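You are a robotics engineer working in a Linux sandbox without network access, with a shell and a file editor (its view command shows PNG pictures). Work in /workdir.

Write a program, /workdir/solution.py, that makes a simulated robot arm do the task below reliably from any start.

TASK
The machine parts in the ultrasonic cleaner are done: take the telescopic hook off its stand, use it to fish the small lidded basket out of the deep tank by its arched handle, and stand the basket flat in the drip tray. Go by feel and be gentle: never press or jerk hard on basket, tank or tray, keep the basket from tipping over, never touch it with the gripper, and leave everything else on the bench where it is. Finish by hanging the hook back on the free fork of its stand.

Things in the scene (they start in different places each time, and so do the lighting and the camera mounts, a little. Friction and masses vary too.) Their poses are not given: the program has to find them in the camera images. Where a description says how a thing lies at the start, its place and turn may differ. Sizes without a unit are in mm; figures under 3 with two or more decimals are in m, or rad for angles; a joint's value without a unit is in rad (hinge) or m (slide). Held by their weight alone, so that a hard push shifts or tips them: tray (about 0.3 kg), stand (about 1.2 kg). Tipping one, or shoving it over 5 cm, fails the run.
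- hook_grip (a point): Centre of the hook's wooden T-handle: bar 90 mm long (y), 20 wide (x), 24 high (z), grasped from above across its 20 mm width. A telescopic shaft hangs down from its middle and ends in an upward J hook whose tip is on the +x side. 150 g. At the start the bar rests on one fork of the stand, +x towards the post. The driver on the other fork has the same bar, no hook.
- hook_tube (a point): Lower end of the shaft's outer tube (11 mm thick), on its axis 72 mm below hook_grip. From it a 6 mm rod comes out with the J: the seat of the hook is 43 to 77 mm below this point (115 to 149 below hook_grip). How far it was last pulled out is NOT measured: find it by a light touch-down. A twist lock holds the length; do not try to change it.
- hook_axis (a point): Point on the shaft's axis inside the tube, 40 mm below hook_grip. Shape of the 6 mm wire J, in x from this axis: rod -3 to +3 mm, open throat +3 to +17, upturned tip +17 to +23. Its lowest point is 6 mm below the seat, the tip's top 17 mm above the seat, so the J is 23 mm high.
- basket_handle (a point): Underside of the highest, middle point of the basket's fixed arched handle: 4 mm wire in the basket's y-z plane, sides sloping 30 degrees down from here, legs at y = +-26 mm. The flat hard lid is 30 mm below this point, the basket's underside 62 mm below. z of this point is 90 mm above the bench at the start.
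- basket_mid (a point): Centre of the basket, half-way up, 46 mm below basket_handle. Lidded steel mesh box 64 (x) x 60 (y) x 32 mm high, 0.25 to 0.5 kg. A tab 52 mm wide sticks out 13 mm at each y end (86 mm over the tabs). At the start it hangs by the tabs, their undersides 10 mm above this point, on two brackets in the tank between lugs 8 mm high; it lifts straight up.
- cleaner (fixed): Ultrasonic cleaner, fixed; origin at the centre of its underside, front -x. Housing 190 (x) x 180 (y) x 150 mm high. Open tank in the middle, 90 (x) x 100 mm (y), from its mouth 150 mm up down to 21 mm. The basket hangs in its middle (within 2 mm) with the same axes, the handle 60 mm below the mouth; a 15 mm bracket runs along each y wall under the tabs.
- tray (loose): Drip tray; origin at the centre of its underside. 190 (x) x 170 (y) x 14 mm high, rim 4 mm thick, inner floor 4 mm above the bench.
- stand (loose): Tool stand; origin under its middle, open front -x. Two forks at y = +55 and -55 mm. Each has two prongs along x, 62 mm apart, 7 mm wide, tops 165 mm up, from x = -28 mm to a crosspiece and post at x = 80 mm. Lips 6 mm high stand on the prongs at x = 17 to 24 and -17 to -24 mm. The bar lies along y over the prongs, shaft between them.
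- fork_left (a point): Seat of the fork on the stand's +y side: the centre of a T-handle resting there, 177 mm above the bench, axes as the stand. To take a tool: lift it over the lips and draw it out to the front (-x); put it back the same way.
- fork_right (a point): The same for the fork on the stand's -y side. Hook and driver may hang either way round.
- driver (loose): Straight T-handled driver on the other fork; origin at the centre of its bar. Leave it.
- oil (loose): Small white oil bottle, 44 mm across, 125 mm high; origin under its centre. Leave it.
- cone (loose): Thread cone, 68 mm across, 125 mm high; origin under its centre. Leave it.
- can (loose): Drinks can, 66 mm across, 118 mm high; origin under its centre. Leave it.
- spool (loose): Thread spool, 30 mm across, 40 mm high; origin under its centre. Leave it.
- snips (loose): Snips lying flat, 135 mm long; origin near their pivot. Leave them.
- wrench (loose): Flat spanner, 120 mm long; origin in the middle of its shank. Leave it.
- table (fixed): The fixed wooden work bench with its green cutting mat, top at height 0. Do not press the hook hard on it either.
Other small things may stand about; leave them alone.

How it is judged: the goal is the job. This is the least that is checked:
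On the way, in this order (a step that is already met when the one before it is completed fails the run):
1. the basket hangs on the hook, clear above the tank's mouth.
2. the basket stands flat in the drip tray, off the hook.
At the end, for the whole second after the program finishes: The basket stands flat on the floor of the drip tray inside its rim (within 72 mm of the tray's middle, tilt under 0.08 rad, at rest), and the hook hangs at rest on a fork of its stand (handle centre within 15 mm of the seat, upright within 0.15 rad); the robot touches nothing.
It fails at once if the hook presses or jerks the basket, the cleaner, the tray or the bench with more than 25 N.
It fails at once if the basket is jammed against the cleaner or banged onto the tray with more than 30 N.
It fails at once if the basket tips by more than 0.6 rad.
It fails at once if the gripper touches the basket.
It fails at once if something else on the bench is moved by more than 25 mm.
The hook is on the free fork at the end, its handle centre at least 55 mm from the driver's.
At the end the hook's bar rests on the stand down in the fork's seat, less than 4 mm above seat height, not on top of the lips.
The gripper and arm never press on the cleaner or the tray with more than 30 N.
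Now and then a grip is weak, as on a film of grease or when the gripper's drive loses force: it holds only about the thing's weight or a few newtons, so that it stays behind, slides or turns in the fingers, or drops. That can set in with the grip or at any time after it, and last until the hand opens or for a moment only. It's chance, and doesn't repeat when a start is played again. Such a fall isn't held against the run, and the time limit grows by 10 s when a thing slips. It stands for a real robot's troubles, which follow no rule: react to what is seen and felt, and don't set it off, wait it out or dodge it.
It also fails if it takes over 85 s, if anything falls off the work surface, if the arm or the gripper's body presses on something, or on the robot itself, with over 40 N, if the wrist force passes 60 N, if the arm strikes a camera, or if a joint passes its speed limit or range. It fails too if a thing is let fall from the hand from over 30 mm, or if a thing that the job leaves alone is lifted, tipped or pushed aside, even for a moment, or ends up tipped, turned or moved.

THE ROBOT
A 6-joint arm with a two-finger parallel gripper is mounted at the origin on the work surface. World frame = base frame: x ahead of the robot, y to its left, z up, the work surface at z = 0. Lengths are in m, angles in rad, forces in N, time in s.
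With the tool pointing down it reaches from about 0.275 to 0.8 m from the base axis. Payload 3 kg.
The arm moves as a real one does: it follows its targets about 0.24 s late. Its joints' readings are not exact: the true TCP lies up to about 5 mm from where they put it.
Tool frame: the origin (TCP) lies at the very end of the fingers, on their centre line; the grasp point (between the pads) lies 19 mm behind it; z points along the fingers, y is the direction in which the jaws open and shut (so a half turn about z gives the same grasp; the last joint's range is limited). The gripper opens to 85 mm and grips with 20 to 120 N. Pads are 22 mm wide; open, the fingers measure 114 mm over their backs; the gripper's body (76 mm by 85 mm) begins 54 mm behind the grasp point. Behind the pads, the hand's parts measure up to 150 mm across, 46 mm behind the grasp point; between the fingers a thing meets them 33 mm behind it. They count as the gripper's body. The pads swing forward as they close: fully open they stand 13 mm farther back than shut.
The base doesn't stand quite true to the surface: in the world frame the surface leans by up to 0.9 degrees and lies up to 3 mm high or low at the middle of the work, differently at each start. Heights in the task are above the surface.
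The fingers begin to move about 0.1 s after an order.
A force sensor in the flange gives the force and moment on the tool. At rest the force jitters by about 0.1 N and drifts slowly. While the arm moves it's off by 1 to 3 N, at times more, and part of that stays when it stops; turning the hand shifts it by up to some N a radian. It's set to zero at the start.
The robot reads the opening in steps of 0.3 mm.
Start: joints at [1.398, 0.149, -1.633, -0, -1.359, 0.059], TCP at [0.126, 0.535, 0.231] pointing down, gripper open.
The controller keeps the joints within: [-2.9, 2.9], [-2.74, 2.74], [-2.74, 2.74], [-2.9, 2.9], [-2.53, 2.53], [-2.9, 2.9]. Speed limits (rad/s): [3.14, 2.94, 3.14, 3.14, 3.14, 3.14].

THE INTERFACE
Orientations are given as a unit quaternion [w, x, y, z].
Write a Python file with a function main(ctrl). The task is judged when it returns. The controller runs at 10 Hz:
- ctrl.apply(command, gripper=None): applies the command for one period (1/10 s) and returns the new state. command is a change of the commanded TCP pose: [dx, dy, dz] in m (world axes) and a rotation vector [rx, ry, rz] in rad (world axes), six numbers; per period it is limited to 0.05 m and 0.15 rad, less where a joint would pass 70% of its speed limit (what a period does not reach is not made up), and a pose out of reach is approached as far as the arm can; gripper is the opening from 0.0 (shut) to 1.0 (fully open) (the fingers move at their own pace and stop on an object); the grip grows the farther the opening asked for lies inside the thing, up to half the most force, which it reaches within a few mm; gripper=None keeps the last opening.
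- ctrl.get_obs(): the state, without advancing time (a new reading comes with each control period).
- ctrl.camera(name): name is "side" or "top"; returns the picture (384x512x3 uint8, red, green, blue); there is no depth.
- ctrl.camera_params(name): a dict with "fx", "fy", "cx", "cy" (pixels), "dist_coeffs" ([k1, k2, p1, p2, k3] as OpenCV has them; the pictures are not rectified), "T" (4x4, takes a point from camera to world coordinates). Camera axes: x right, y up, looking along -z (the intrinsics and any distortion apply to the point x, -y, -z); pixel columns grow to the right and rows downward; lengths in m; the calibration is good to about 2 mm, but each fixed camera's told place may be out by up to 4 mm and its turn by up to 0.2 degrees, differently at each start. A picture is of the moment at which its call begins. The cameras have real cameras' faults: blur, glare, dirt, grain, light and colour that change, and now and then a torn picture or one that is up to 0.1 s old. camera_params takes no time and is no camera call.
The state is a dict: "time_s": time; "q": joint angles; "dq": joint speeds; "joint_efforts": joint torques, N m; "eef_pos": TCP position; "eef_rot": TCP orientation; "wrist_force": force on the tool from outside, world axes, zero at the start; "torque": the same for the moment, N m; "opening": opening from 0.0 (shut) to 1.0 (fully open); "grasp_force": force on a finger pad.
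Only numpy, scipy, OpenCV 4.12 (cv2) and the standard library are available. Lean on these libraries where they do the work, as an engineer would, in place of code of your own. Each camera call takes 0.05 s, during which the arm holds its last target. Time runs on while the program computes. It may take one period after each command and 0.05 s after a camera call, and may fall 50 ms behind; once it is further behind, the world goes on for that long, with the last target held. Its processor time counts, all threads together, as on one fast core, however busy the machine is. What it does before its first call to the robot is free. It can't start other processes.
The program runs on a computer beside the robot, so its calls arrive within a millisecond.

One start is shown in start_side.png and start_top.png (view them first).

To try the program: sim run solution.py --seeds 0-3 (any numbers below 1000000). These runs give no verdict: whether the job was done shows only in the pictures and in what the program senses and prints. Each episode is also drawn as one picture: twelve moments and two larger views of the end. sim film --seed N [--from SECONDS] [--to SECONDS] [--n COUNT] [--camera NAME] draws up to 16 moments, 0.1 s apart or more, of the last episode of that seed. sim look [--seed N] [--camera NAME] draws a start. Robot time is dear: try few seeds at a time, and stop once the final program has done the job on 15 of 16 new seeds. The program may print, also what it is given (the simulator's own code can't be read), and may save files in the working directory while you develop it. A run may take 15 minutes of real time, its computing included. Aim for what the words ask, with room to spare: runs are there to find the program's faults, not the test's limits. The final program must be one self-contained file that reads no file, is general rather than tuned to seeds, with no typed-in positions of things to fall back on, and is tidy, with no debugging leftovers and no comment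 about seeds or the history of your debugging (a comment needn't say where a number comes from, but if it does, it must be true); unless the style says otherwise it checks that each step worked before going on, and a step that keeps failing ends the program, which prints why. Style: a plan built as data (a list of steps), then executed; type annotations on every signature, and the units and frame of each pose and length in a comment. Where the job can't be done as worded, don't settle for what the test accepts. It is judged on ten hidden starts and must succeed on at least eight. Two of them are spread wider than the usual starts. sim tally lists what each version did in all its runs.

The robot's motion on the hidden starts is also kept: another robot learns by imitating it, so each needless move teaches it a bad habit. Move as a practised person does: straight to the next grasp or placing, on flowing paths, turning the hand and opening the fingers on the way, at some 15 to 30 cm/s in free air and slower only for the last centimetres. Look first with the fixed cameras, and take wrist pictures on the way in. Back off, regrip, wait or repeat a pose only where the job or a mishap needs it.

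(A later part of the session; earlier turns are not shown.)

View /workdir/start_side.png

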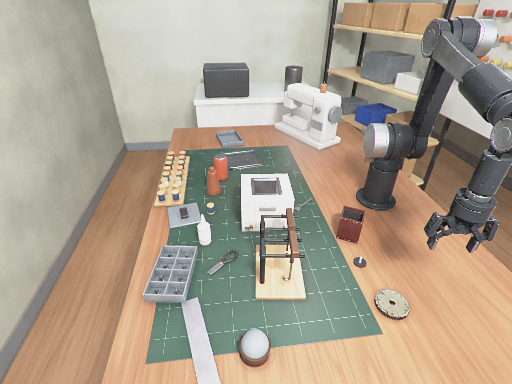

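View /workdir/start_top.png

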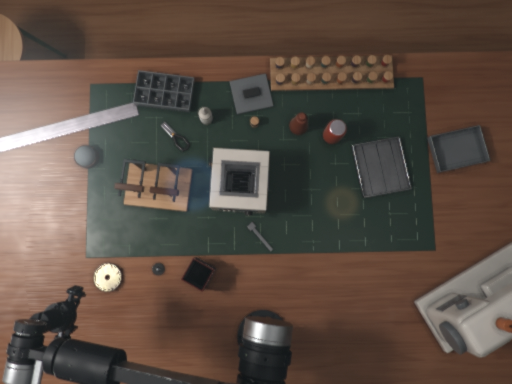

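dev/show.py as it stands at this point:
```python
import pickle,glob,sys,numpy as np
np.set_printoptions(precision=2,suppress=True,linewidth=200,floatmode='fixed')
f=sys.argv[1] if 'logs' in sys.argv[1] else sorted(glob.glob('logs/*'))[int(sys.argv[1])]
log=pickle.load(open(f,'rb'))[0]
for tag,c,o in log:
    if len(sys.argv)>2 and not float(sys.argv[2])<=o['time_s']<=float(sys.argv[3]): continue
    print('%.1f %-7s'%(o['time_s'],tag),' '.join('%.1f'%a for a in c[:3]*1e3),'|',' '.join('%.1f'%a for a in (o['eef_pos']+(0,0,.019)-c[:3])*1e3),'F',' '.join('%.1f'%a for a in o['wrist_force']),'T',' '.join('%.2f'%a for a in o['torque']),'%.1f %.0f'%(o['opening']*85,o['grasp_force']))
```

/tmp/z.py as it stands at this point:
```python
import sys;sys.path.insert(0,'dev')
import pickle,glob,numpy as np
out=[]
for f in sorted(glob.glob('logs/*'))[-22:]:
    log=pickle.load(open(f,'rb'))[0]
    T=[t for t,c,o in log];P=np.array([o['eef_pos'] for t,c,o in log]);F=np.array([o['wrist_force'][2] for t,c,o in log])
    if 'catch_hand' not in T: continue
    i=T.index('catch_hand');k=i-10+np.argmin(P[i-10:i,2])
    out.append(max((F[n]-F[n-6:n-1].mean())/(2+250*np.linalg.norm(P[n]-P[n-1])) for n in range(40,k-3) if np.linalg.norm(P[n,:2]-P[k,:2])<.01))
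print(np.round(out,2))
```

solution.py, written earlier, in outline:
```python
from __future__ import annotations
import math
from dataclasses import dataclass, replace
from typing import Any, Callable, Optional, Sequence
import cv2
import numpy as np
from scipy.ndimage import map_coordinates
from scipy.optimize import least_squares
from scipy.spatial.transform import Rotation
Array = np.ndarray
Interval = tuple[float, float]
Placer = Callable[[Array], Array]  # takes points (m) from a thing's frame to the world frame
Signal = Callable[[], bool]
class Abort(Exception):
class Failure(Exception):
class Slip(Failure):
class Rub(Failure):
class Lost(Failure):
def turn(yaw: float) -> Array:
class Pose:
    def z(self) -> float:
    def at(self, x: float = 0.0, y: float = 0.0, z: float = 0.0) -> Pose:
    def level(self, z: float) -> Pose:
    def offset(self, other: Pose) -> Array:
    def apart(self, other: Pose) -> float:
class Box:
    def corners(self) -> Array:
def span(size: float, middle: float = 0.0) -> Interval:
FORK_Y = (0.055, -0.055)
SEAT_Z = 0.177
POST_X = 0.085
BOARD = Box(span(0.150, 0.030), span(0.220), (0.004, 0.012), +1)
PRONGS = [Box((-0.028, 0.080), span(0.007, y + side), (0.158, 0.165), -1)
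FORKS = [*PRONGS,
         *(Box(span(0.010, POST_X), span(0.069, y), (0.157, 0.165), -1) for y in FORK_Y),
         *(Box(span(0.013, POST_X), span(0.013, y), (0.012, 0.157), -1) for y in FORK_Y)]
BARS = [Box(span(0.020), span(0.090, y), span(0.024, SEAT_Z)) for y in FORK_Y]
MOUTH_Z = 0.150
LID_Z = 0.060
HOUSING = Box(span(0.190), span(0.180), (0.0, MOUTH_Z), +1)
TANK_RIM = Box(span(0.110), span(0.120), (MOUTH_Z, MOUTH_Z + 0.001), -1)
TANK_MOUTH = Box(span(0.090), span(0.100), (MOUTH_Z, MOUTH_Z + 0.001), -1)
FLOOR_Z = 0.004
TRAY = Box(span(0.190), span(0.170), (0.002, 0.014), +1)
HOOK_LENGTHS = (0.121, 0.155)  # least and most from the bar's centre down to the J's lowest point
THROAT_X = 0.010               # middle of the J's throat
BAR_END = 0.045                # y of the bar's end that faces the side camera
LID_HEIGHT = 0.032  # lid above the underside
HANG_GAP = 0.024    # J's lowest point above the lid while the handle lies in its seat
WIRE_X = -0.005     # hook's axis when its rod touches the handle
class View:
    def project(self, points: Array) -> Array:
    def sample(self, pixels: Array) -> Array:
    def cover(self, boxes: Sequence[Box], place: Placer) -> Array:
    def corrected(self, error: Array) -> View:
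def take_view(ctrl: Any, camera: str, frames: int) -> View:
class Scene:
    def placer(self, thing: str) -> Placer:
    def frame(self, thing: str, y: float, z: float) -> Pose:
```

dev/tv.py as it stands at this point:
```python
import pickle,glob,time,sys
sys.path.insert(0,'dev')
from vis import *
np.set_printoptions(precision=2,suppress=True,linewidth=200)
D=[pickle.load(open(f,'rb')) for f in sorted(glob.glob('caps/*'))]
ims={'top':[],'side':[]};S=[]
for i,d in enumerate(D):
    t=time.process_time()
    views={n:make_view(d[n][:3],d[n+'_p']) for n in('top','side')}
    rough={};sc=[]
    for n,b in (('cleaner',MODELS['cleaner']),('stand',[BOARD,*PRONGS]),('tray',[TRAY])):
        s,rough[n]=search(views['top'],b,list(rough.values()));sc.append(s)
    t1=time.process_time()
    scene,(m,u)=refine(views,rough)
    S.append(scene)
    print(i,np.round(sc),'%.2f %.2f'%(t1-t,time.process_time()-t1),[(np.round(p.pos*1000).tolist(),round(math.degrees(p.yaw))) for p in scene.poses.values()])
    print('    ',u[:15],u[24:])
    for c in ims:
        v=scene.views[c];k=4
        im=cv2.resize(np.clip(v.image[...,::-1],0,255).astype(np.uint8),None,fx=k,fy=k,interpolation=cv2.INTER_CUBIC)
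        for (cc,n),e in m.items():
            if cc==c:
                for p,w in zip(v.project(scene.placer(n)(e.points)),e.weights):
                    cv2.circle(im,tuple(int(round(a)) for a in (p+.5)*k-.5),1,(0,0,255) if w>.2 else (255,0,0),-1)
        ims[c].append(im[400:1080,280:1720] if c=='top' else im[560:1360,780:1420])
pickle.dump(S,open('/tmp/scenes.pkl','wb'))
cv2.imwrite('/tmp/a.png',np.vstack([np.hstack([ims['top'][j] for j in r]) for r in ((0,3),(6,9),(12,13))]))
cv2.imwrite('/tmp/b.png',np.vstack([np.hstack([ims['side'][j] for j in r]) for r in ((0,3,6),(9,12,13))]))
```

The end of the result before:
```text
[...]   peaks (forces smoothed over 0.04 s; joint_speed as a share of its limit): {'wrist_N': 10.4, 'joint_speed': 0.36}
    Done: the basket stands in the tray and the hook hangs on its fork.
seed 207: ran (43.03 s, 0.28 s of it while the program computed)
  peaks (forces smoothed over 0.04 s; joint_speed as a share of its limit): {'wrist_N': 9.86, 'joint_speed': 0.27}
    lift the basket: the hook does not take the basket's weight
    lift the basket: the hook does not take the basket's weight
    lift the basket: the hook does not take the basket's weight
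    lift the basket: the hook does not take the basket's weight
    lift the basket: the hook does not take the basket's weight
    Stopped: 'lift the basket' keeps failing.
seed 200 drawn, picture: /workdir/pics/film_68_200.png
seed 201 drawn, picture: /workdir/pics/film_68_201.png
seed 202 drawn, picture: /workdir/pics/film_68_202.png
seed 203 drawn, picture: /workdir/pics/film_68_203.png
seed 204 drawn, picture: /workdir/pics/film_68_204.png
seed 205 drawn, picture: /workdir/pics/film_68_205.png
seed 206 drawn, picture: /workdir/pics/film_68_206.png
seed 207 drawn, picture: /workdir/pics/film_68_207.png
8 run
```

```bash
cd /workdir; cat solution.py dev/wrap.py > t1.py; sim run t1.py --seeds 207 | grep -v printed; python3 dev/show.py -1 7 19 | awk '$2!="touch_lid" || NR%4==0';  sim run t1.py --seeds 201 | grep -v printed; python3 dev/show.py -1 7 17 | awk '$2!="touch_lid" || NR%2==0'
```

View /workdir/pics/film_68_207.png

```text
seed 207: ran (43.12 s, 0.37 s of it while the program computed)
  peaks (forces smoothed over 0.04 s; joint_speed as a share of its limit): {'wrist_N': 9.71, 'joint_speed': 0.27}
    lift the basket: the hook does not take the basket's weight
    lift the basket: the hook does not take the basket's weight
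    lift the basket: the hook does not take the basket's weight
    lift the basket: the hook does not take the basket's weight
    lift the basket: the hook does not take the basket's weight
    Stopped: 'lift the basket' keeps failing.
    logs/1799219226815200158.pkl len 137 wire 8.3 w 0.4 [([0.58, 0.11], 2), ([0.49, 0.4], 22), ([0.58, -0.3], -9)]
seed 207 drawn, picture: /workdir/pics/film_69_207.png
1 run
7.4 touch_lid 557.5 113.5 220.0 | 0.1 0.3 12.3 F -0.2 0.2 -1.3 T 0.01 -0.00 0.00 19.3 59
7.8 touch_lid 557.5 113.5 216.8 | 0.2 0.3 3.0 F -0.6 0.2 -1.8 T 0.01 -0.00 -0.01 19.3 59
8.2 touch_lid 557.5 113.5 213.7 | 0.1 0.3 2.4 F 0.7 0.3 -0.8 T 0.01 -0.01 0.02 19.3 59
8.6 touch_lid 557.5 113.5 210.5 | 0.0 0.3 2.3 F -0.6 0.7 -1.8 T 0.01 0.00 -0.01 19.3 59
9.0 touch_lid 557.5 113.5 207.3 | 0.1 0.3 2.4 F -0.1 0.0 -2.3 T 0.01 -0.01 0.00 19.3 59
9.4 touch_lid 557.5 113.5 204.2 | 0.1 0.3 2.4 F -0.3 0.5 -1.4 T 0.02 -0.01 -0.01 19.3 59
9.8 touch_lid 557.5 113.5 201.0 | 0.1 0.3 2.3 F 0.2 0.0 -1.5 T 0.01 -0.01 0.01 19.3 59
10.2 touch_lid 557.5 113.5 197.8 | 0.1 0.3 2.4 F 0.1 0.1 -2.0 T 0.01 -0.02 0.01 19.3 59
10.6 touch_lid 557.5 113.7 207.8 | 0.1 0.0 -10.1 F -1.3 -0.1 4.5 T -0.01 0.31 -0.01 19.3 60
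11.0 touch_lid 557.5 113.7 198.8 | -1.7 -0.4 2.5 F 0.6 -0.2 -1.6 T 0.01 -0.03 0.00 19.3 59
11.1 catch_hand 558.5 113.7 198.8 | -2.3 -0.3 2.5 F -0.2 -0.3 -1.7 T -0.00 0.01 0.01 19.3 59
11.2 catch_hand 559.7 113.7 198.8 | -1.7 0.2 2.5 F -0.0 -0.1 -1.6 T 0.02 -0.00 -0.02 19.3 59
11.3 catch_hand 560.9 113.7 198.8 | -2.3 0.3 2.5 F -0.5 0.1 -1.5 T -0.00 0.01 -0.00 19.3 59
11.4 catch_hand 562.1 113.7 198.8 | -3.3 0.4 2.6 F -0.4 0.2 -1.4 T 0.01 0.02 -0.01 19.3 59
11.5 catch_hand 563.3 113.6 198.8 | -3.7 0.6 2.7 F -0.7 0.6 -0.9 T 0.02 0.03 -0.02 19.3 59
11.6 catch_hand 565.6 113.7 198.9 | -4.3 0.6 2.2 F -0.6 -0.1 -1.4 T 0.02 -0.00 -0.01 19.3 59
11.7 catch_hand 568.6 113.8 199.1 | -5.3 0.3 1.2 F -1.5 0.0 -1.8 T 0.00 0.03 -0.01 19.3 59
11.8 catch_hand 571.6 113.8 199.3 | -5.6 0.2 0.7 F -0.6 0.2 -2.3 T 0.02 0.02 -0.01 19.3 59
11.9 catch_hand 574.5 113.9 199.5 | -5.4 0.3 0.4 F -0.1 0.2 -2.0 T 0.01 0.01 -0.01 19.3 59
12.0 catch_hand 576.9 114.0 199.6 | -4.4 0.4 0.3 F -0.1 0.6 -2.2 T 0.02 0.01 -0.01 19.3 59
12.1 catch_hand 578.4 114.0 199.6 | -3.7 0.4 0.4 F -0.0 0.1 -1.9 T 0.00 0.00 -0.02 19.3 59
12.2 catch_hand 579.9 114.1 199.6 | -3.4 0.3 0.4 F -0.6 0.1 -1.9 T 0.02 -0.01 -0.01 19.3 59
12.3 catch_hand 581.4 114.1 199.6 | -3.2 0.2 0.4 F -0.2 -0.2 -1.8 T 0.01 0.00 -0.02 19.3 59
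12.4 catch_hand 582.8 114.1 199.6 | -3.2 0.2 0.5 F -0.5 -0.1 -1.8 T 0.02 0.00 -0.00 19.3 59
12.5 catch_hand 584.3 114.2 199.6 | -3.2 0.2 0.5 F -0.4 0.4 -1.5 T 0.02 0.01 -0.02 19.3 59
12.6 catch_hand 585.8 114.2 199.6 | -3.2 0.2 0.6 F -0.7 0.5 -1.8 T 0.01 -0.01 -0.02 19.3 59
12.7 catch_hand 587.3 114.3 199.6 | -3.4 0.2 0.5 F -1.9 -0.2 -1.1 T 0.01 0.28 -0.01 19.3 59
12.8 lift_baske 577.9 114.0 199.6 | 7.2 0.5 0.5 F -0.7 -0.4 -1.5 T -0.01 0.16 -0.00 19.3 59
12.9 lift_baske 577.9 114.0 202.5 | 6.5 0.2 -2.9 F -0.4 0.1 -1.9 T 0.02 -0.03 -0.01 19.3 59
13.0 lift_baske 577.9 114.0 207.2 | 3.5 -0.5 -7.7 F -0.1 -0.4 -1.9 T -0.00 0.01 0.01 19.3 59
13.1 lift_baske 577.9 114.0 211.9 | 2.7 -0.7 -9.4 F 0.7 0.1 -2.9 T 0.02 -0.02 0.00 19.3 59
13.2 lift_baske 577.9 114.0 215.3 | 0.9 -1.1 -9.1 F 0.3 -0.4 -2.6 T 0.00 -0.01 0.00 19.3 59
13.3 lift_baske 577.9 114.0 218.1 | -1.1 -1.7 -9.4 F -0.1 0.4 -1.8 T 0.01 -0.01 0.01 19.3 59
13.4 lift_baske 577.9 114.0 220.9 | -2.2 -1.9 -9.6 F -0.3 -0.4 -3.1 T 0.01 0.01 -0.00 19.3 59
13.5 lift_baske 577.9 114.0 223.8 | -1.2 -1.7 -8.1 F -0.2 0.1 -2.7 T 0.02 -0.03 -0.01 19.3 59
13.6 lift_baske 577.9 114.0 226.6 | -0.3 -1.5 -6.9 F 0.0 0.2 -1.5 T 0.01 -0.01 0.00 19.3 59
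13.7 lift_baske 577.9 114.0 229.4 | -0.0 -1.4 -6.4 F -0.1 -0.5 -2.2 T 0.00 0.00 -0.01 19.3 59
13.8 lift_baske 577.9 114.0 232.2 | 0.0 -1.0 -6.2 F 0.5 -0.7 -1.9 T 0.02 -0.01 -0.01 19.3 59
13.9 lift_baske 577.9 114.0 235.0 | 0.0 -0.2 -6.1 F -0.2 -0.0 -2.5 T 0.02 -0.02 -0.00 19.3 59
14.0 lift_baske 577.9 114.0 237.9 | 0.0 0.1 -6.0 F -0.3 -0.3 -1.4 T 0.01 0.02 -0.00 19.3 59
14.1 lift_baske 577.9 114.0 239.8 | 0.0 0.3 -5.0 F -0.2 0.4 -2.4 T 0.01 0.01 -0.00 19.3 59
14.2 mend_lift 577.9 114.0 236.4 | 0.1 0.3 0.9 F -0.2 0.3 -1.2 T 0.02 -0.01 -0.00 19.3 59
14.3 mend_lift 577.9 114.0 232.7 | 0.2 0.3 5.5 F -0.2 0.2 -2.1 T 0.02 -0.00 0.02 19.3 59
14.4 mend_lift 577.9 114.0 231.7 | 0.2 0.4 6.5 F 0.0 -0.0 -2.1 T 0.02 -0.02 -0.01 19.3 59
14.5 mend_lift 577.9 114.0 230.8 | 0.2 0.4 7.4 F -0.4 -0.1 -1.8 T 0.00 0.03 -0.00 19.3 59
14.6 mend_lift 577.9 114.0 229.8 | 1.8 0.8 8.2 F -0.2 -0.1 -1.4 T 0.01 -0.02 -0.01 19.3 59
14.7 mend_lift 577.9 114.0 228.8 | 1.4 0.7 7.4 F -0.1 -0.6 -1.6 T -0.00 0.00 0.01 19.3 59
14.8 mend_lift 577.9 114.0 227.8 | 0.8 0.5 6.6 F -0.8 0.2 -1.2 T -0.00 0.02 -0.01 19.3 59
14.9 mend_lift 577.9 114.0 226.8 | 0.6 0.5 6.1 F -0.5 0.1 -1.0 T 0.01 0.01 -0.00 19.3 59
15.0 mend_lift 577.9 114.0 225.8 | 0.4 0.4 4.7 F 0.1 -0.2 -0.9 T 0.00 -0.01 0.01 19.3 59
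15.1 mend_lift 577.9 114.0 224.9 | 0.2 0.4 3.7 F -0.3 -0.3 -1.1 T -0.01 0.00 -0.01 19.3 59
15.2 mend_lift 577.9 114.0 223.9 | 0.1 0.3 3.2 F -0.5 -0.4 -1.5 T -0.01 0.01 -0.02 19.3 59
15.3 mend_lift 577.9 114.0 222.9 | 0.1 0.3 3.0 F -0.4 -0.3 -1.9 T 0.01 -0.01 -0.01 19.3 59
15.4 mend_lift 577.9 114.0 221.9 | 0.1 0.3 2.9 F -0.2 -0.3 -1.8 T 0.00 0.00 0.00 19.3 59
15.5 mend_lift 577.9 114.0 220.9 | 0.0 0.3 2.8 F -0.1 0.0 -1.4 T 0.02 -0.00 -0.00 19.3 59
15.6 mend_lift 577.9 114.0 220.0 | 0.0 0.4 2.8 F -0.3 0.1 -1.8 T 0.01 -0.00 -0.00 19.3 59
15.7 mend_lift 577.9 114.0 219.0 | 0.0 0.3 2.8 F -0.0 -0.5 -1.4 T -0.01 -0.01 0.01 19.3 59
15.8 mend_lift 577.9 114.0 218.0 | 0.1 0.3 2.8 F -0.3 0.3 -1.5 T -0.00 0.02 -0.00 19.3 59
15.9 mend_lift 577.9 114.0 217.0 | 0.1 0.3 2.8 F -0.1 -0.3 -1.3 T 0.00 0.02 -0.01 19.3 59
16.0 mend_lift 577.9 114.0 216.0 | 0.0 0.3 2.8 F -0.1 -0.2 -1.8 T 0.00 0.00 -0.01 19.3 59
16.1 mend_lift 577.9 114.0 215.1 | 0.0 0.3 2.8 F 0.0 -0.4 -1.9 T -0.00 -0.01 0.02 19.3 59
16.2 mend_lift 577.9 114.0 214.1 | 0.1 0.3 2.8 F 0.2 -0.3 -2.1 T -0.01 -0.02 0.00 19.3 59
16.3 mend_lift 577.9 114.0 213.1 | 0.0 0.4 2.8 F 0.0 -0.2 -1.6 T 0.01 -0.01 -0.01 19.3 59
16.4 mend_lift 577.9 114.0 212.1 | 0.0 0.3 2.7 F 0.4 -0.2 -1.7 T 0.01 -0.01 0.01 19.3 59
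16.5 mend_lift 577.9 114.0 211.1 | 0.1 0.3 2.8 F 0.3 -0.7 -1.6 T -0.00 -0.01 0.01 19.3 59
16.6 mend_lift 577.9 114.0 210.2 | 0.0 0.3 2.8 F -0.2 -0.2 -1.4 T -0.01 0.01 -0.01 19.3 59
16.7 mend_lift 577.9 114.0 209.2 | 0.0 0.3 2.8 F 0.3 0.1 -1.5 T 0.01 -0.00 0.01 19.3 59
16.8 mend_lift 577.9 114.0 208.2 | 0.1 0.3 2.8 F 0.1 -0.2 -1.6 T -0.01 0.00 -0.00 19.3 59
16.9 mend_lift 577.9 114.0 207.2 | 0.0 0.3 2.8 F 0.2 -0.0 -1.9 T 0.01 -0.01 0.01 19.3 59
17.0 mend_lift 577.9 114.0 206.2 | 0.1 0.4 2.8 F 0.1 -0.0 -1.3 T 0.00 0.01 0.00 19.3 59
17.1 mend_lift 577.9 114.0 205.3 | 0.1 0.3 2.8 F 0.3 0.3 -1.6 T 0.01 -0.00 -0.01 19.3 59
17.2 mend_lift 577.9 114.0 204.3 | 0.1 0.3 2.8 F 0.3 -0.0 -1.4 T -0.00 -0.02 0.01 19.3 59
17.3 mend_lift 577.9 114.0 203.3 | 0.1 0.3 2.8 F -0.6 0.2 -1.8 T 0.01 0.01 -0.01 19.3 59
17.4 mend_lift 577.9 114.0 202.3 | 0.1 0.4 2.8 F -1.0 0.1 -2.0 T 0.02 0.03 -0.01 19.3 59
17.5 mend_lift 577.9 114.0 201.3 | 0.0 0.3 2.8 F -0.7 0.5 -1.6 T 0.03 0.02 -0.01 19.3 59
17.6 mend_lift 577.9 114.0 200.4 | 0.0 0.3 2.8 F -0.5 0.6 -1.7 T 0.02 0.02 -0.00 19.3 59
17.7 mend_lift 577.9 114.0 199.4 | 0.0 0.3 2.8 F -0.4 -0.1 -1.8 T 0.01 -0.00 -0.01 19.3 59
17.8 mend_lift 577.9 114.0 198.4 | 0.1 0.3 2.8 F -0.3 0.2 -1.6 T 0.01 0.01 -0.01 19.3 59
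17.9 mend_lift 577.9 114.0 197.4 | 0.0 0.3 2.8 F -0.7 0.3 -1.2 T -0.00 0.02 -0.02 19.3 59
18.0 mend_lift 577.9 114.0 196.4 | 0.1 0.3 2.8 F -0.5 0.0 -0.8 T -0.00 0.01 -0.01 19.3 59
18.1 mend_lift 577.9 114.0 195.4 | 0.1 0.3 2.8 F -0.2 -0.2 -0.9 T 0.01 0.01 -0.00 19.3 59
18.2 mend_lift 577.9 114.0 194.8 | 0.1 0.3 2.7 F -1.3 0.5 6.6 T 0.02 0.30 -0.00 19.3 60
18.3 mend_lift 578.0 114.3 197.5 | 0.3 -0.1 -0.0 F -1.6 0.4 6.4 T 0.14 0.37 -0.01 19.3 60
18.4 mend_lift 578.0 114.3 197.5 | 0.4 -0.2 -0.5 F -0.0 0.1 -0.6 T -0.01 -0.01 0.01 25.9 0
18.5 mend_lift 578.0 114.3 197.5 | 0.4 -0.2 -0.5 F -0.2 0.1 3.7 T 0.01 0.04 -0.02 19.3 59
18.6 mend_lift 578.4 114.1 207.0 | 0.1 0.0 -10.0 F -0.2 0.4 3.6 T 0.00 0.05 -0.00 19.3 59
18.7 mend_lift 578.4 114.1 208.0 | -0.7 -0.2 -11.0 F 1.3 0.9 3.1 T 0.09 -0.29 -0.00 19.3 59
18.8 mend_lift 578.4 114.1 208.0 | -2.8 -0.7 -9.6 F -0.1 -0.5 -2.3 T 0.00 0.01 0.00 19.3 58
18.9 mend_lift 578.4 114.1 198.0 | -1.9 -0.4 2.8 F -0.2 -0.3 -1.7 T 0.02 -0.01 -0.01 19.3 58
seed 201: ran (40.3 s, 0.45 s of it while the program computed)
  peaks (forces smoothed over 0.04 s; joint_speed as a share of its limit): {'wrist_N': 12.49, 'joint_speed': 0.33}
    catch the handle: the J's tip did not pass under the handle
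    catch the handle: the J's tip did not pass under the handle
    catch the handle: the J's tip did not pass under the handle
    Done: the basket stands in the tray and the hook hangs on its fork.
    logs/1799219313664592184.pkl len 142 wire 5.4 w 5.0 [([0.53, 0.01], 26), ([0.42, 0.27], -12), ([0.4, -0.29], 8)]
seed 201 drawn, picture: /workdir/pics/film_70_201.png
1 run
7.2 touch_lid 505.7 -0.7 257.7 | 0.3 0.4 21.3 F -0.9 0.6 -1.7 T -0.03 -0.01 -0.01 19.0 59
7.3 touch_lid 505.7 -0.7 239.7 | 0.2 0.3 20.9 F -0.8 0.1 -0.8 T 0.00 -0.02 0.00 19.0 59
7.5 touch_lid 505.7 -0.7 222.6 | 0.3 0.3 20.1 F -0.3 0.8 0.2 T -0.01 0.03 -0.02 19.0 59
7.8 touch_lid 505.7 -0.7 218.8 | 0.0 0.3 8.1 F -0.7 0.4 -1.2 T -0.01 -0.01 -0.01 19.0 59
8.0 touch_lid 505.7 -0.7 217.2 | 0.0 0.3 3.5 F -1.0 0.4 -1.1 T -0.06 0.10 -0.00 19.0 59
8.2 touch_lid 505.7 -0.7 215.6 | 0.1 0.3 2.7 F -0.9 -0.3 -0.9 T -0.09 0.18 -0.01 19.0 59
8.3 touch_lid 505.7 -0.7 214.1 | 0.1 0.3 2.4 F -0.9 -0.1 -0.3 T -0.10 0.18 -0.01 19.0 59
8.6 touch_lid 505.7 -0.7 212.5 | 0.1 0.3 2.4 F -0.6 -0.2 -0.7 T -0.09 0.17 -0.01 19.0 59
8.8 touch_lid 505.7 -0.7 210.9 | 0.1 0.2 2.3 F -1.6 0.1 -0.7 T -0.09 0.15 -0.00 19.0 59
8.9 touch_lid 505.7 -0.7 209.3 | 0.1 0.3 2.3 F -1.1 -0.5 -0.8 T -0.06 0.12 -0.00 19.0 59
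9.2 touch_lid 505.7 -0.7 207.7 | 0.2 0.3 2.3 F -0.7 -0.1 -1.3 T -0.03 0.03 -0.02 19.0 59
9.3 touch_lid 505.7 -0.7 206.1 | 0.2 0.2 2.3 F -0.5 0.4 -0.4 T -0.00 -0.00 -0.00 19.0 59
9.6 touch_lid 505.7 -0.7 204.5 | 0.1 0.3 2.4 F -0.2 0.2 -0.5 T -0.02 0.01 -0.00 19.0 59
9.8 touch_lid 505.7 -0.7 202.9 | 0.1 0.3 2.3 F -0.4 0.0 -0.9 T 0.01 0.00 0.00 19.0 59
9.9 touch_lid 505.7 -0.7 201.3 | 0.1 0.2 2.3 F 0.2 -0.5 -1.0 T 0.02 0.01 -0.00 19.0 59
10.2 touch_lid 505.7 -0.7 199.7 | 0.1 0.3 2.3 F 0.3 -0.0 -1.0 T -0.01 0.01 0.01 19.0 59
10.3 touch_lid 505.7 -0.7 198.1 | 0.1 0.3 2.4 F -0.7 0.1 3.8 T -0.05 0.13 -0.01 19.0 59
10.6 touch_lid 505.8 -0.5 211.5 | 0.1 0.0 -11.1 F -1.7 0.3 6.7 T -0.08 0.31 -0.00 19.0 60
10.8 touch_lid 505.8 -0.5 212.5 | -2.8 -0.2 -10.1 F 0.2 0.9 -1.1 T -0.01 0.04 -0.00 19.0 59
10.9 touch_lid 505.8 -0.5 201.5 | -1.0 -0.0 5.6 F -0.7 0.2 -1.8 T -0.00 -0.00 -0.01 19.0 59
11.1 catch_hand 506.7 -0.1 201.5 | -0.8 -0.4 5.6 F -1.1 -0.1 -1.1 T -0.01 -0.00 0.02 19.0 59
11.2 catch_hand 507.8 0.4 201.5 | 0.2 -0.7 5.7 F -0.7 0.1 -1.7 T -0.12 0.05 -0.01 19.0 59
11.2 catch_hand 508.9 0.9 201.5 | -0.3 -1.2 5.7 F -0.8 -0.7 -2.4 T -0.24 0.12 -0.01 19.0 59
11.3 mend_catch 507.6 0.3 203.2 | 1.4 -0.5 3.0 F -1.3 -0.2 -1.1 T -0.00 -0.02 -0.01 19.0 59
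11.4 mend_catch 506.1 -0.5 205.5 | 2.7 0.3 -0.6 F -0.4 0.6 -0.9 T -0.01 -0.00 0.00 19.0 59
11.6 mend_catch 505.7 -0.7 208.3 | 3.1 0.5 -3.5 F -0.4 0.7 -0.9 T -0.02 0.00 -0.01 19.0 59
11.7 mend_catch 505.7 -0.7 210.5 | 2.9 0.4 -5.7 F 0.0 0.3 -0.8 T -0.01 -0.03 -0.01 19.0 59
11.8 touch_lid 505.6 1.6 210.5 | 0.8 -2.1 -5.7 F 0.2 0.2 -1.0 T 0.01 0.01 -0.01 19.0 59
11.9 touch_lid 505.3 6.9 210.4 | -0.4 -6.9 -2.6 F -0.4 -0.2 -1.6 T -0.03 -0.02 -0.01 19.0 59
12.2 touch_lid 505.3 6.9 208.8 | -0.7 -2.4 0.6 F -0.8 -0.1 -1.3 T -0.20 0.23 -0.02 19.0 59
12.3 touch_lid 505.3 6.9 207.2 | -0.7 -0.3 2.2 F -0.5 -0.3 -1.0 T -0.17 0.23 -0.01 19.0 59
12.6 touch_lid 505.3 6.9 205.6 | -0.7 0.1 3.8 F -1.1 -0.9 -1.0 T -0.16 0.33 -0.00 19.0 59
12.8 touch_lid 505.3 6.9 204.0 | 1.2 0.3 5.0 F -1.1 -0.1 -1.0 T -0.08 0.20 0.01 19.0 59
12.9 touch_lid 505.3 6.9 202.4 | 0.7 0.3 4.7 F -0.3 -0.3 -0.9 T 0.00 0.01 0.01 19.0 59
13.2 touch_lid 505.3 6.9 200.8 | 0.5 0.4 3.8 F 0.2 -0.2 -0.8 T 0.00 -0.00 -0.01 19.0 59
13.3 touch_lid 505.3 6.9 199.3 | 0.1 0.3 2.6 F 0.0 -0.2 -0.8 T 0.01 -0.01 0.01 19.0 59
13.6 touch_lid 505.3 6.9 197.7 | 0.2 0.3 2.8 F -1.7 -0.1 7.6 T -0.07 0.31 -0.00 19.0 60
13.8 touch_lid 505.5 7.2 211.5 | 0.1 0.0 -11.1 F -2.0 -0.9 9.9 T -0.09 0.47 -0.01 19.0 60
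13.9 touch_lid 505.5 7.2 201.5 | -2.8 -0.2 0.5 F -0.9 -0.1 -1.3 T 0.01 0.02 -0.02 19.0 59
14.2 catch_hand 506.4 7.6 201.5 | -3.0 -0.5 1.3 F -0.6 0.2 -1.0 T -0.01 0.02 0.00 19.0 59
14.2 catch_hand 507.5 8.1 201.5 | -2.3 -0.8 1.3 F -0.4 -0.3 -1.2 T 0.03 -0.02 0.00 19.0 59
14.3 catch_hand 508.6 8.6 201.5 | -2.7 -0.6 1.3 F -0.1 -0.4 -0.9 T 0.00 -0.00 0.01 19.0 59
14.4 catch_hand 509.7 9.1 201.5 | -3.3 -0.6 1.4 F -0.3 -0.2 -1.5 T -0.01 0.03 -0.01 19.0 59
14.6 catch_hand 510.7 9.6 201.5 | -2.9 -0.7 2.7 F -2.5 -1.2 -1.9 T -0.42 0.49 -0.02 19.0 59
14.7 mend_catch 509.3 8.8 202.6 | -0.2 0.3 1.3 F -2.1 -1.6 -2.1 T -0.58 0.47 -0.03 19.0 59
14.8 mend_catch 507.3 7.9 204.1 | 2.3 1.4 -0.8 F -1.4 -0.6 -3.0 T -0.26 0.11 -0.01 19.0 59
14.8 mend_catch 505.6 7.0 205.9 | 4.0 2.2 -2.7 F -1.4 -0.8 -2.0 T -0.35 0.08 -0.04 19.0 59
14.9 mend_catch 505.3 6.9 208.5 | 4.3 2.3 -5.3 F -1.3 -0.7 -2.2 T -0.32 0.11 -0.03 19.0 59
15.1 mend_catch 505.3 6.9 210.5 | 3.8 2.3 -6.0 F -1.0 -0.6 -3.0 T -0.31 0.16 -0.03 19.0 59
15.2 touch_lid 506.4 4.8 210.5 | 1.2 4.3 -3.1 F -1.7 -0.2 -2.3 T -0.18 0.23 -0.01 19.0 59
15.3 touch_lid 509.0 -0.6 210.5 | -2.7 8.2 -1.0 F 0.2 0.3 -0.5 T 0.03 0.00 0.01 19.0 59
15.6 touch_lid 511.5 -5.6 210.5 | -2.9 7.0 2.0 F 0.1 0.6 -1.1 T -0.02 0.00 -0.01 19.0 59
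15.8 touch_lid 511.5 -5.7 208.9 | -0.4 1.8 3.8 F -0.3 0.4 -0.8 T -0.02 -0.01 -0.02 19.0 59
15.9 touch_lid 511.5 -5.7 207.3 | -0.7 0.4 2.7 F -0.4 1.0 -0.6 T -0.02 0.00 -0.01 19.0 59
16.1 touch_lid 511.5 -5.7 205.7 | -0.8 0.2 3.2 F -1.1 0.6 -0.4 T -0.03 0.02 -0.02 19.0 59
16.4 touch_lid 511.5 -5.7 204.1 | 1.1 0.4 4.0 F -0.2 0.5 -0.3 T -0.03 0.01 -0.01 19.0 59
16.6 touch_lid 511.5 -5.7 202.5 | 2.1 0.4 4.6 F -0.4 0.3 -0.6 T -0.02 0.03 -0.01 19.0 59
16.8 touch_lid 511.5 -5.7 200.9 | 0.7 0.3 3.0 F -0.2 0.5 -1.0 T -0.00 0.02 -0.01 19.0 59
16.9 touch_lid 511.5 -5.7 199.3 | 0.3 0.3 2.6 F -0.3 -0.2 -0.9 T 0.02 0.00 0.00 19.0 59
```

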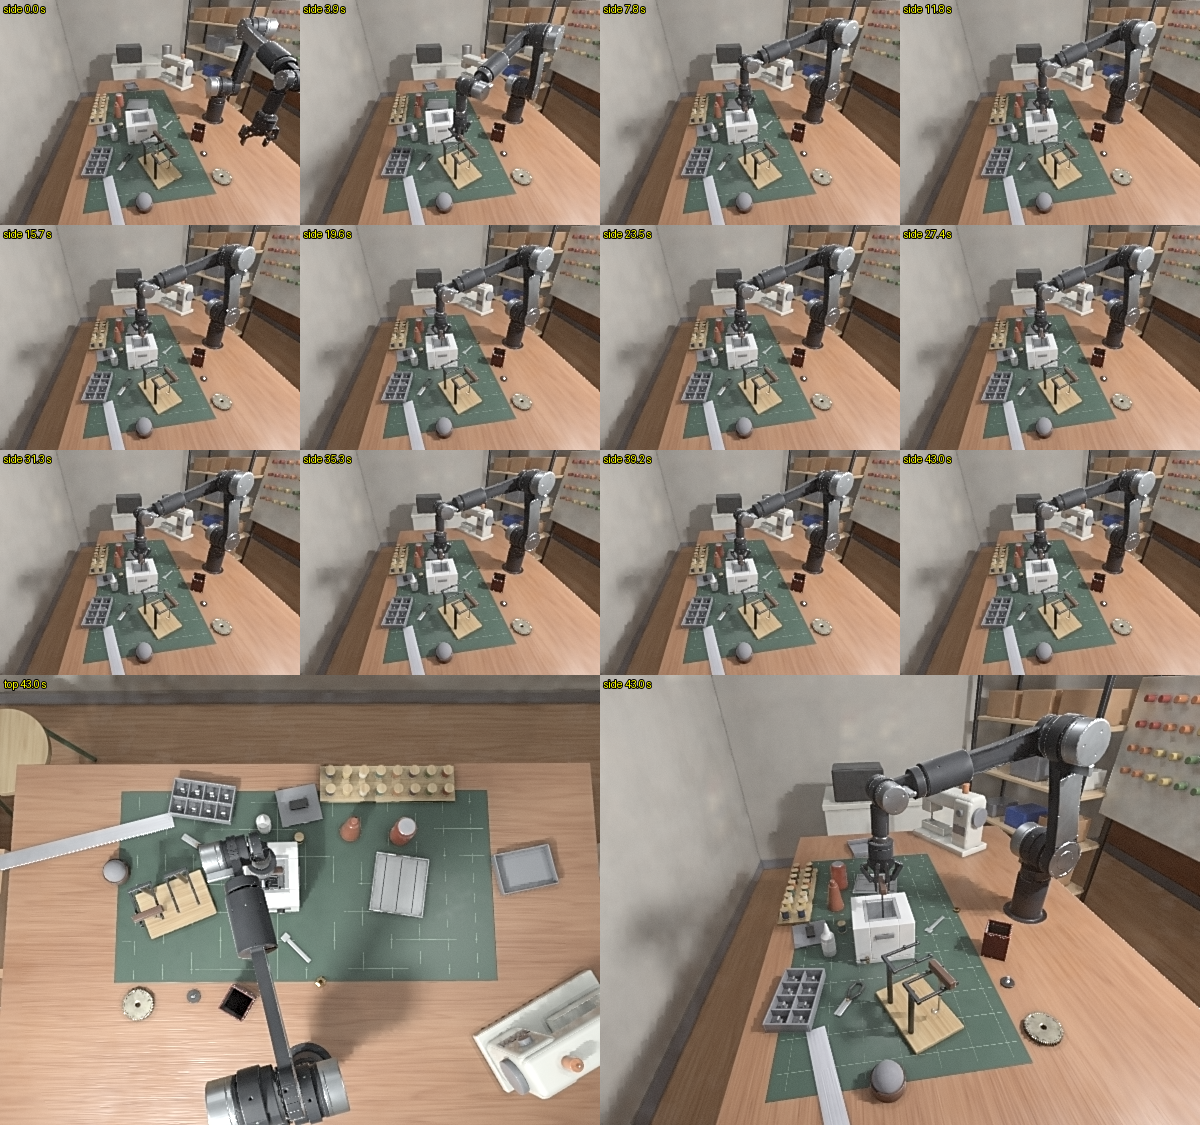

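```bash
cd /workdir; cat > dev/load.py <<'E'
import sys;sys.path.insert(0,'.');sys.path.insert(0,'dev')
import solution as m, pickle,glob,cv2,numpy as np,os
def scenes():
    cache=pickle.load(open('/tmp/sc2.pkl','rb')) if os.path.exists('/tmp/sc2.pkl') else {}
    for f in sorted(glob.glob('caps/*'))+sorted(glob.glob('logs/*'))[1:]:
        if f in cache: continue
        d=pickle.load(open(f,'rb'))
        if 'caps' in f: P={n:d[n+'_p'] for n in('top','side')};pics=d['top'][:3]+d['side'][:3]
        else: P=d[2];pics=[p[2] for p in d[1][:6]]
        class C:
            k=-1
            def camera_params(s,n): return P[n]
            def camera(s,n): s.k+=1;return pics[s.k]
        cache[f]=m.survey(C())
    pickle.dump(cache,open('/tmp/sc2.pkl','wb'))
    out=[]
    for f,s in cache.items():
        if all(s.poses['stand'].apart(o.poses['stand'])+s.poses['tray'].apart(o.poses['tray'])>.006 for _,o in out): out.append((f,s))
    return out
def strips(s):
    v=s.views['side'];st=s.placer('stand');row=[]
    for f in m.FORK_Y:
        c=st(np.array([[0,f,.177-z] for z in np.arange(.02,.17,.001)]));xs=np.arange(-.025,.0251,.0005)
        side=np.cross(c[0]-v.eye,(0,0,1));side/=np.linalg.norm(side)
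        a=v.sample(v.project(c[:,None]+xs[None,:,None]*side))
        row.append(cv2.resize(np.clip(a[...,::-1]*200/np.percentile(v.image[200:300,200:350],95),0,255).astype(np.uint8),None,fx=1,fy=2))
    return np.hstack(row+[np.zeros((300,6,3),np.uint8)])
E
cat > /tmp/z.py <<'E'
import sys;sys.path.insert(0,'dev')
from load import *
S=scenes();ims=[]
for i,(f,s) in enumerate(S):
    im=strips(s);cv2.putText(im,'%d %s'%(i,'L' if m.hook_fork(s)>0 else 'R'),(2,290),0,.7,(255,0,255),2);ims.append(im)
print(len(S),[f for f,s in S[-2:]])
while len(ims)%10: ims.append(ims[0]*0)
cv2.imwrite('/tmp/a.png',np.vstack([np.hstack(ims[i:i+10]) for i in range(0,len(ims),10)]))
E
OMP_NUM_THREADS=1 python3 /tmp/z.py
```

View /tmp/a.png

```text
Traceback (most recent call last):
  File "/tmp/z.py", line 5, in <module>
    im=strips(s);cv2.putText(im,'%d %s'%(i,'L' if m.hook_fork(s)>0 else 'R'),(2,290),0,.7,(255,0,255),2);ims.append(im)
  File "/workdir/dev/load.py", line 27, in strips
    return np.hstack(row+[np.zeros((300,6,3),np.uint8)])
           ~~~~~~~~~^^^^^^^^^^^^^^^^^^^^^^^^^^^^^^^^^^^^
ValueError: all the input array dimensions except for the concatenation axis must match exactly, but along dimension 0, the array at index 0 has size 302 and the array at index 2 has size 300
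```

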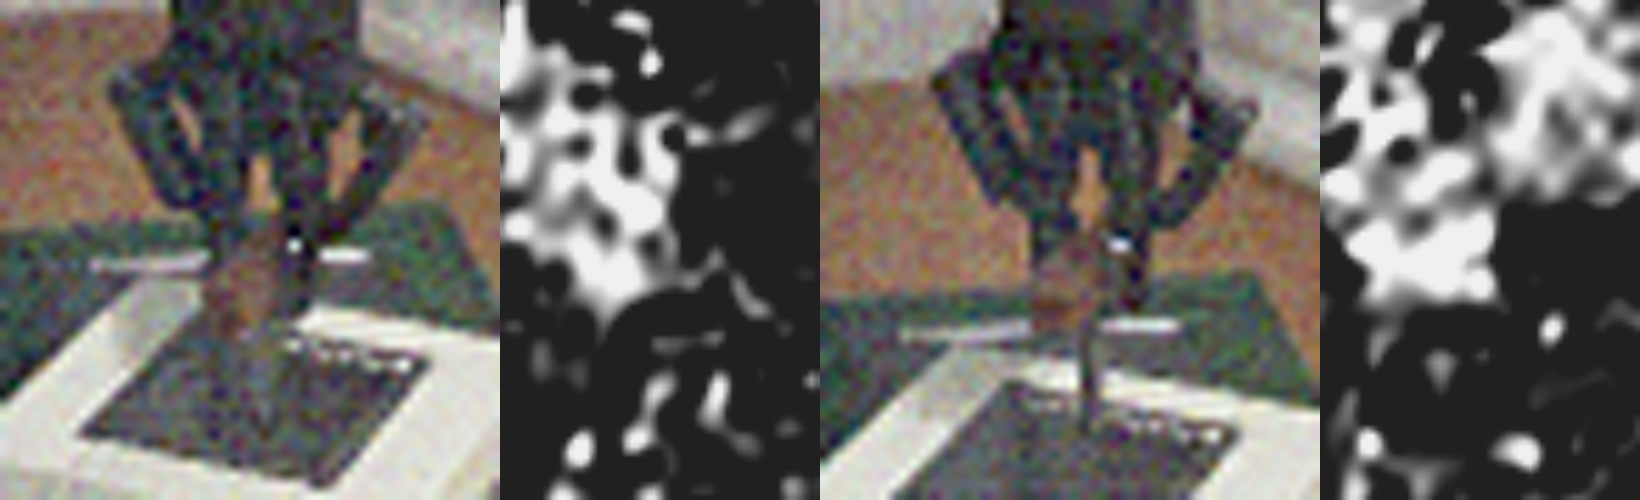

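```bash
cd /workdir; sed -i 's/(300,6,3)/(302,6,3)/' dev/load.py; OMP_NUM_THREADS=1 python3 /tmp/z.py
```

View /tmp/a.png

```text
40 ['logs/1799219226815200158.pkl', 'logs/1799219313664592184.pkl']
```

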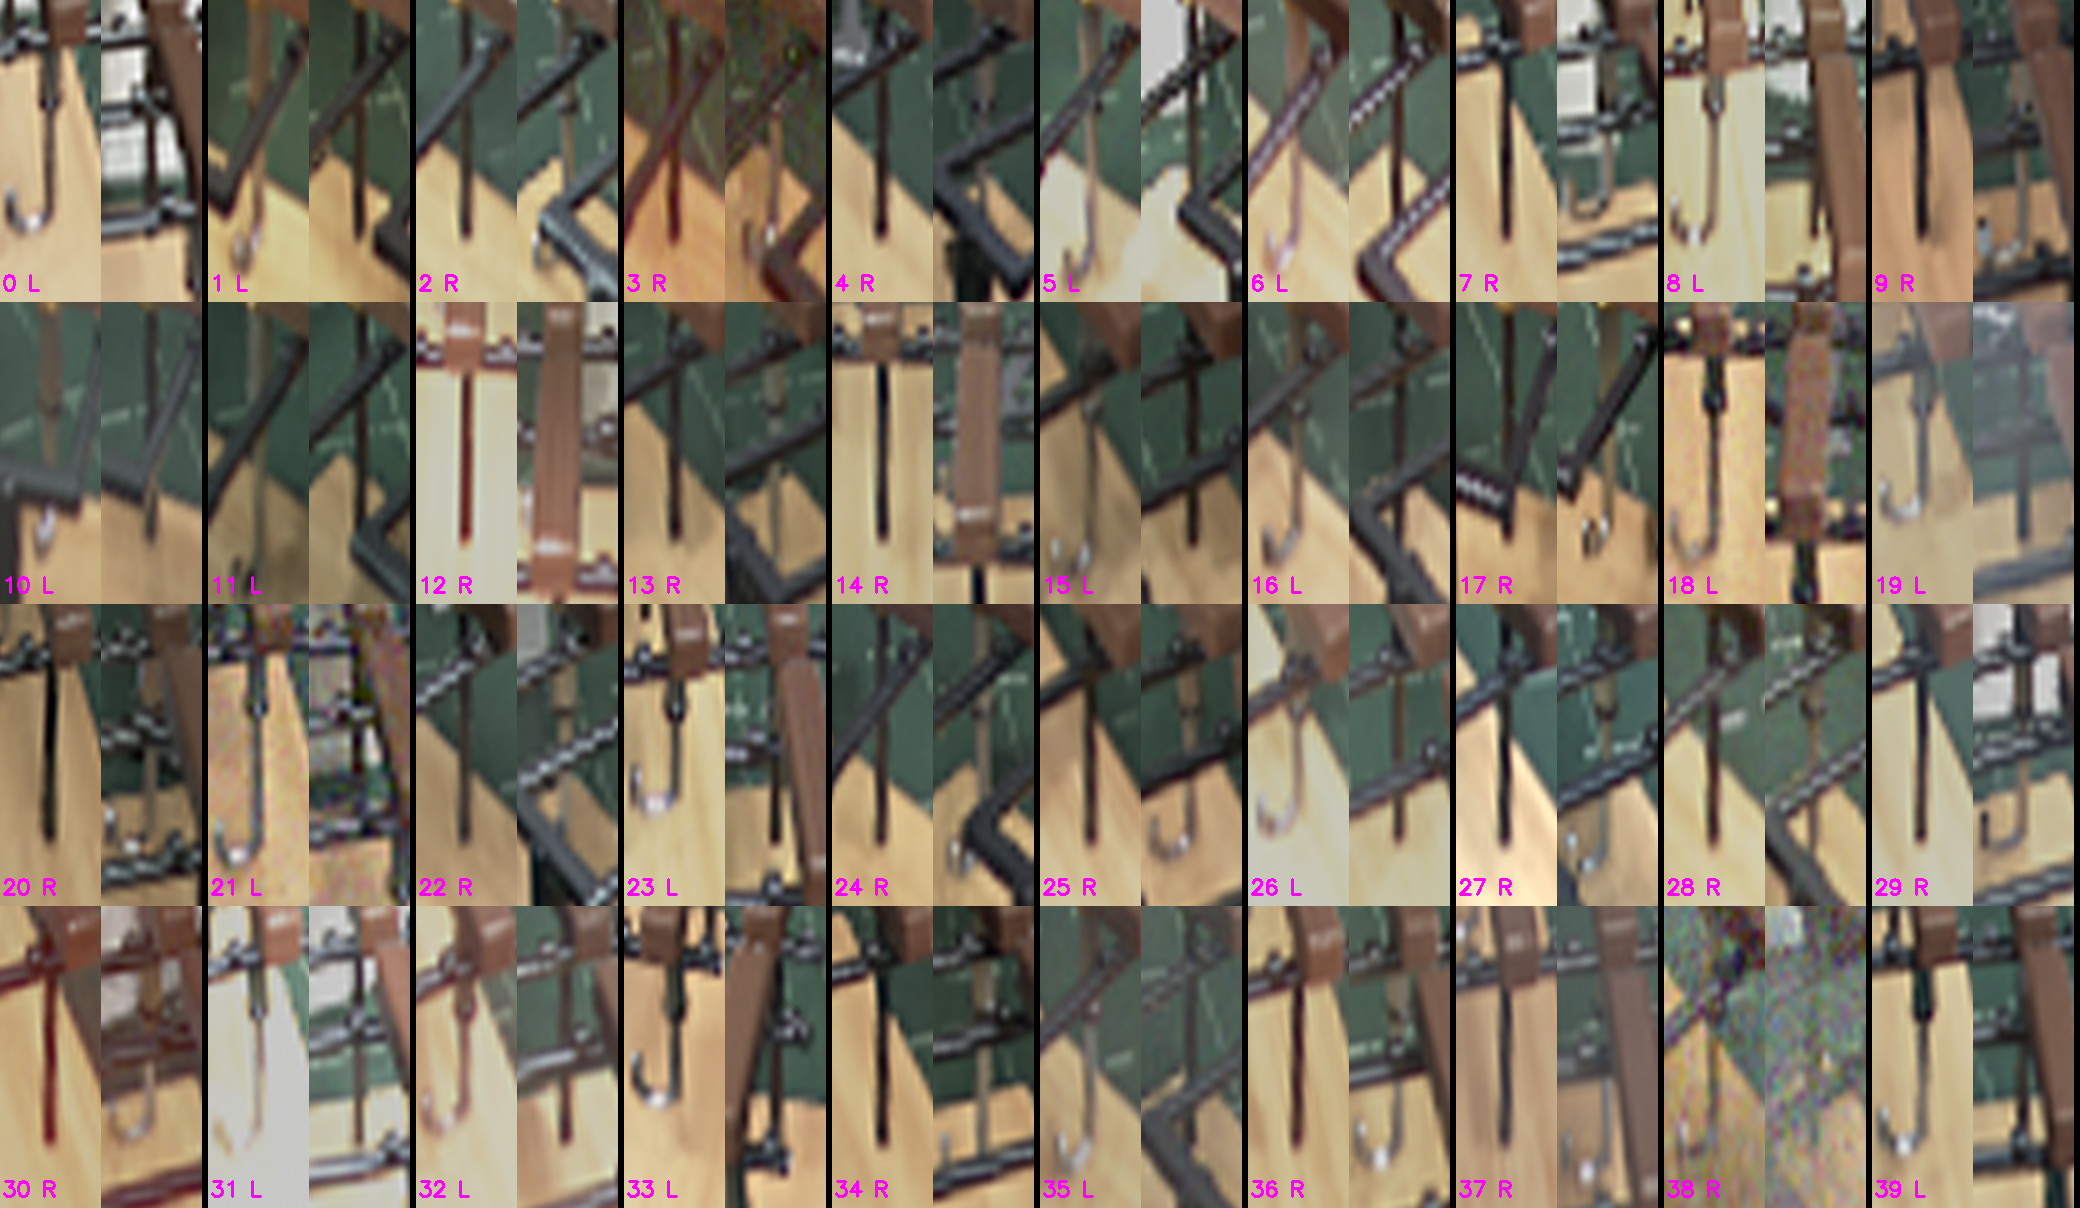

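```bash
cd /workdir; cat > dev/cls.py <<'E'
import sys;sys.path.insert(0,'dev')
from load import *
from scipy.ndimage import map_coordinates
np.set_printoptions(precision=2,suppress=True,linewidth=200)
S=[s for f,s in scenes()];Y=np.array([m.hook_fork(s)>0 for s in S]);Y[38]=True
def feats(s,img=None):
    v=s.views['side'];st=s.placer('stand')
    grey=(v.image if img is None else img)@np.array((.35,.5,.15),np.float32)
    hidden=v.cover(m.FORKS+m.BARS,st);board=cv2.erode(v.cover([m.BOARD],st),np.ones((3,3),np.uint8))*(1-hidden)
    frame=v.cover(m.FORKS,st)*(1-v.cover(m.BARS,st))
    g=lambda p:map_coordinates(grey,np.moveaxis(p,-1,0)[::-1],order=1)
    at=lambda mk,p:map_coordinates(mk,np.moveaxis(p,-1,0)[::-1],order=0)>0
    out=[]
    sm=cv2.GaussianBlur(grey,(0,0),.6);yy,xx=np.indices(grey.shape)
    for y in m.FORK_Y:
        c=v.project(st(np.array([0,y,.177-.09])));dist=np.hypot(xx-c[0],yy-c[1])
        k=np.argsort(dist[frame>0])[:150];black=np.percentile(sm[frame>0][k],15)
        k=np.argsort(dist[board>0])[:200];pale=np.percentile(sm[board>0][k],70)
        def tone(d0,d1):
            p=v.project(st(np.linspace((0,y,.177-d0),(0,y,.177-d1),40)));vis=~at(hidden,p)
            if vis.sum()<4: return np.nan,0
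            return (g(p[vis,None]+np.linspace((-1,0),(1,0),9)).mean(0).min()-black)/(pale-black),vis.sum()
        # J
        best=[]
        ang=np.linspace(.5*np.pi,0,6);J=np.r_[np.c_[.01+.01*np.cos(np.linspace(2*np.pi/3,0,8)),-.01*np.sin(np.linspace(2*np.pi/3,0,8))],[(.02,.003),(.02,.006)]]
        for L in np.arange(.108,.148,.002):
            p=v.project(st(np.c_[J[:,0],np.full(len(J),y),.177-L+J[:,1]]))
            ok=at(board,p)&at(board,p+(-3,0))
            if ok.sum()>=5:
                bg=np.median(g(p[:,None]+np.array([(-3,0),(-2,2),(0,3),(-3,-2),(2,3)])))
                best.append(np.mean(np.abs(g(p[ok])-bg))/(pale-black))
        out+=[*tone(.02,.135),*tone(.078,.135),max(best) if len(best)>12 else np.nan,pale-black]
    return np.array(out)
if __name__=='__main__':
  for k in (True,False):
    for i,(s,l) in enumerate(zip(S,Y)):
        if l==k: print(i,'L' if l else 'R',feats(s))
E
OMP_NUM_THREADS=1 python3 dev/cls.py
```

```text
0 L [  0.21  28.     0.25  40.     0.45 129.37  -0.25  13.    -0.25  26.      nan 121.47]
1 L [  0.32  29.     0.43  26.     0.42 155.9   -0.04  30.    -0.01  40.     0.13 148.74]
5 L [  0.34  29.     0.45  39.     0.44 162.5   -0.02  21.     0.02  23.     0.02 167.21]
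6 L [  0.35  29.     0.47  36.     0.23 122.99  -0.31  25.    -0.25  34.      nan 125.61]
8 L [  0.35  25.     0.41  40.     0.56 128.96  -0.13   9.    -0.13  17.     0.23 127.79]
10 L [  0.23  30.     0.37  21.     0.39 114.92  -0.05  26.     0.1   16.     0.3   94.45]
11 L [  0.42  28.     0.48  34.     0.46  90.9   -0.05  26.    -0.05  37.     0.07 111.69]
15 L [ 0.41 28.    0.44 40.    0.25 58.54 -0.04 22.   -0.02 28.    0.13 70.33]
16 L [  0.3   28.     0.38  40.     0.51 135.17  -0.13  24.    -0.11  27.      nan 129.44]
18 L [  0.16  28.     0.25  40.     0.36 138.72    nan   0.      nan   0.      nan 137.96]
19 L [ 0.34 28.    0.39 40.    0.43 99.36 -0.08 23.   -0.13 27.    0.53 89.43]
21 L [  0.22  28.     0.23  40.     0.55 107.98  -0.33  12.    -0.32  25.      nan 101.89]
23 L [  0.3   24.     0.35  40.     0.39 126.56  -0.26  11.    -0.25  23.     0.22  98.63]
26 L [  0.5   28.     0.6   40.     0.36 134.27  -0.07  17.    -0.05  22.     0.05 139.26]
31 L [  0.34  28.     0.51  40.     0.2  100.47  -0.2   22.    -0.11  29.      nan 117.92]
32 L [  0.36  26.     0.46  40.     0.31 113.69  -0.11  20.    -0.08  25.     0.26 123.07]
33 L [  0.28  27.     0.4   40.     0.62 116.56  -0.13  16.    -0.13  31.      nan 121.66]
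35 L [  0.31  29.     0.42  40.     0.22 115.37  -0.17  21.    -0.17  22.      nan  97.78]
38 L [ 0.2  28.    0.24 40.    0.31 57.58  0.11 20.    0.12 24.     nan 55.73]
39 L [  0.21  27.     0.33  40.     0.4  130.59  -0.01  14.    -0.01  29.      nan 137.22]
2 R [ -0.02  28.     0.01  39.     0.09 147.53   0.18  21.     0.27  23.     0.47 148.92]
3 R [ -0.07  27.    -0.01  29.     0.18 116.84   0.35  30.     0.46  40.     0.33 106.7 ]
4 R [  0.03  30.     0.04  40.     0.14 160.42   0.25  18.     0.31  18.      nan 152.95]
7 R [ -0.12  28.    -0.11  40.     0.08 139.86   0.28  23.     0.45  30.      nan 124.93]
9 R [-0.08 27.   -0.07 40.    0.06 74.87  0.46 20.    0.5  26.    0.22 65.27]
12 R [ -0.27  25.    -0.25  40.     0.01 118.87    nan   0.      nan   0.      nan 131.39]
13 R [  0.    30.     0.02  40.     0.08 109.11   0.42  24.     0.48  27.      nan 114.6 ]
14 R [ -0.17  27.    -0.14  40.     0.02 127.59    nan   0.      nan   0.      nan 117.82]
17 R [ -0.13  25.    -0.09  14.     0.18 125.98   0.36  28.     0.47  32.     0.56 137.95]
20 R [ -0.24  26.    -0.2   40.     0.15  99.53   0.31  22.     0.33  28.      nan 101.09]
22 R [-0.16 30.   -0.08 40.    0.14 86.28  0.36 23.    0.47 24.     nan 98.24]
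24 R [ -0.03  27.    -0.01  36.     0.16 126.42   0.23  21.     0.25  23.     0.27 108.09]
25 R [  0.07  26.     0.11  40.     0.08 134.5    0.4   21.     0.46  25.     0.36 139.21]
27 R [-0.16 27.   -0.14 40.    0.14 80.59  0.3  21.    0.38 23.     nan 69.39]
28 R [ -0.18  28.    -0.15  40.     0.11 131.12   0.04  20.     0.12  22.      nan 113.52]
29 R [ -0.13  27.    -0.1   40.     0.09 135.29   0.24  20.     0.4   25.     0.51 121.76]
30 R [ -0.    27.     0.01  40.     0.07 127.5    0.4   22.     0.57  25.     0.38 120.29]
34 R [ -0.09  28.    -0.07  40.     0.08 137.63   0.34  23.     0.42  29.      nan 134.08]
36 R [ -0.23  25.    -0.21  40.     0.16 115.47   0.35  20.     0.37  28.     0.31 120.19]
37 R [-0.24 24.   -0.23 40.    0.18 88.19  0.64  9.    0.64 18.    0.42 63.56]
```

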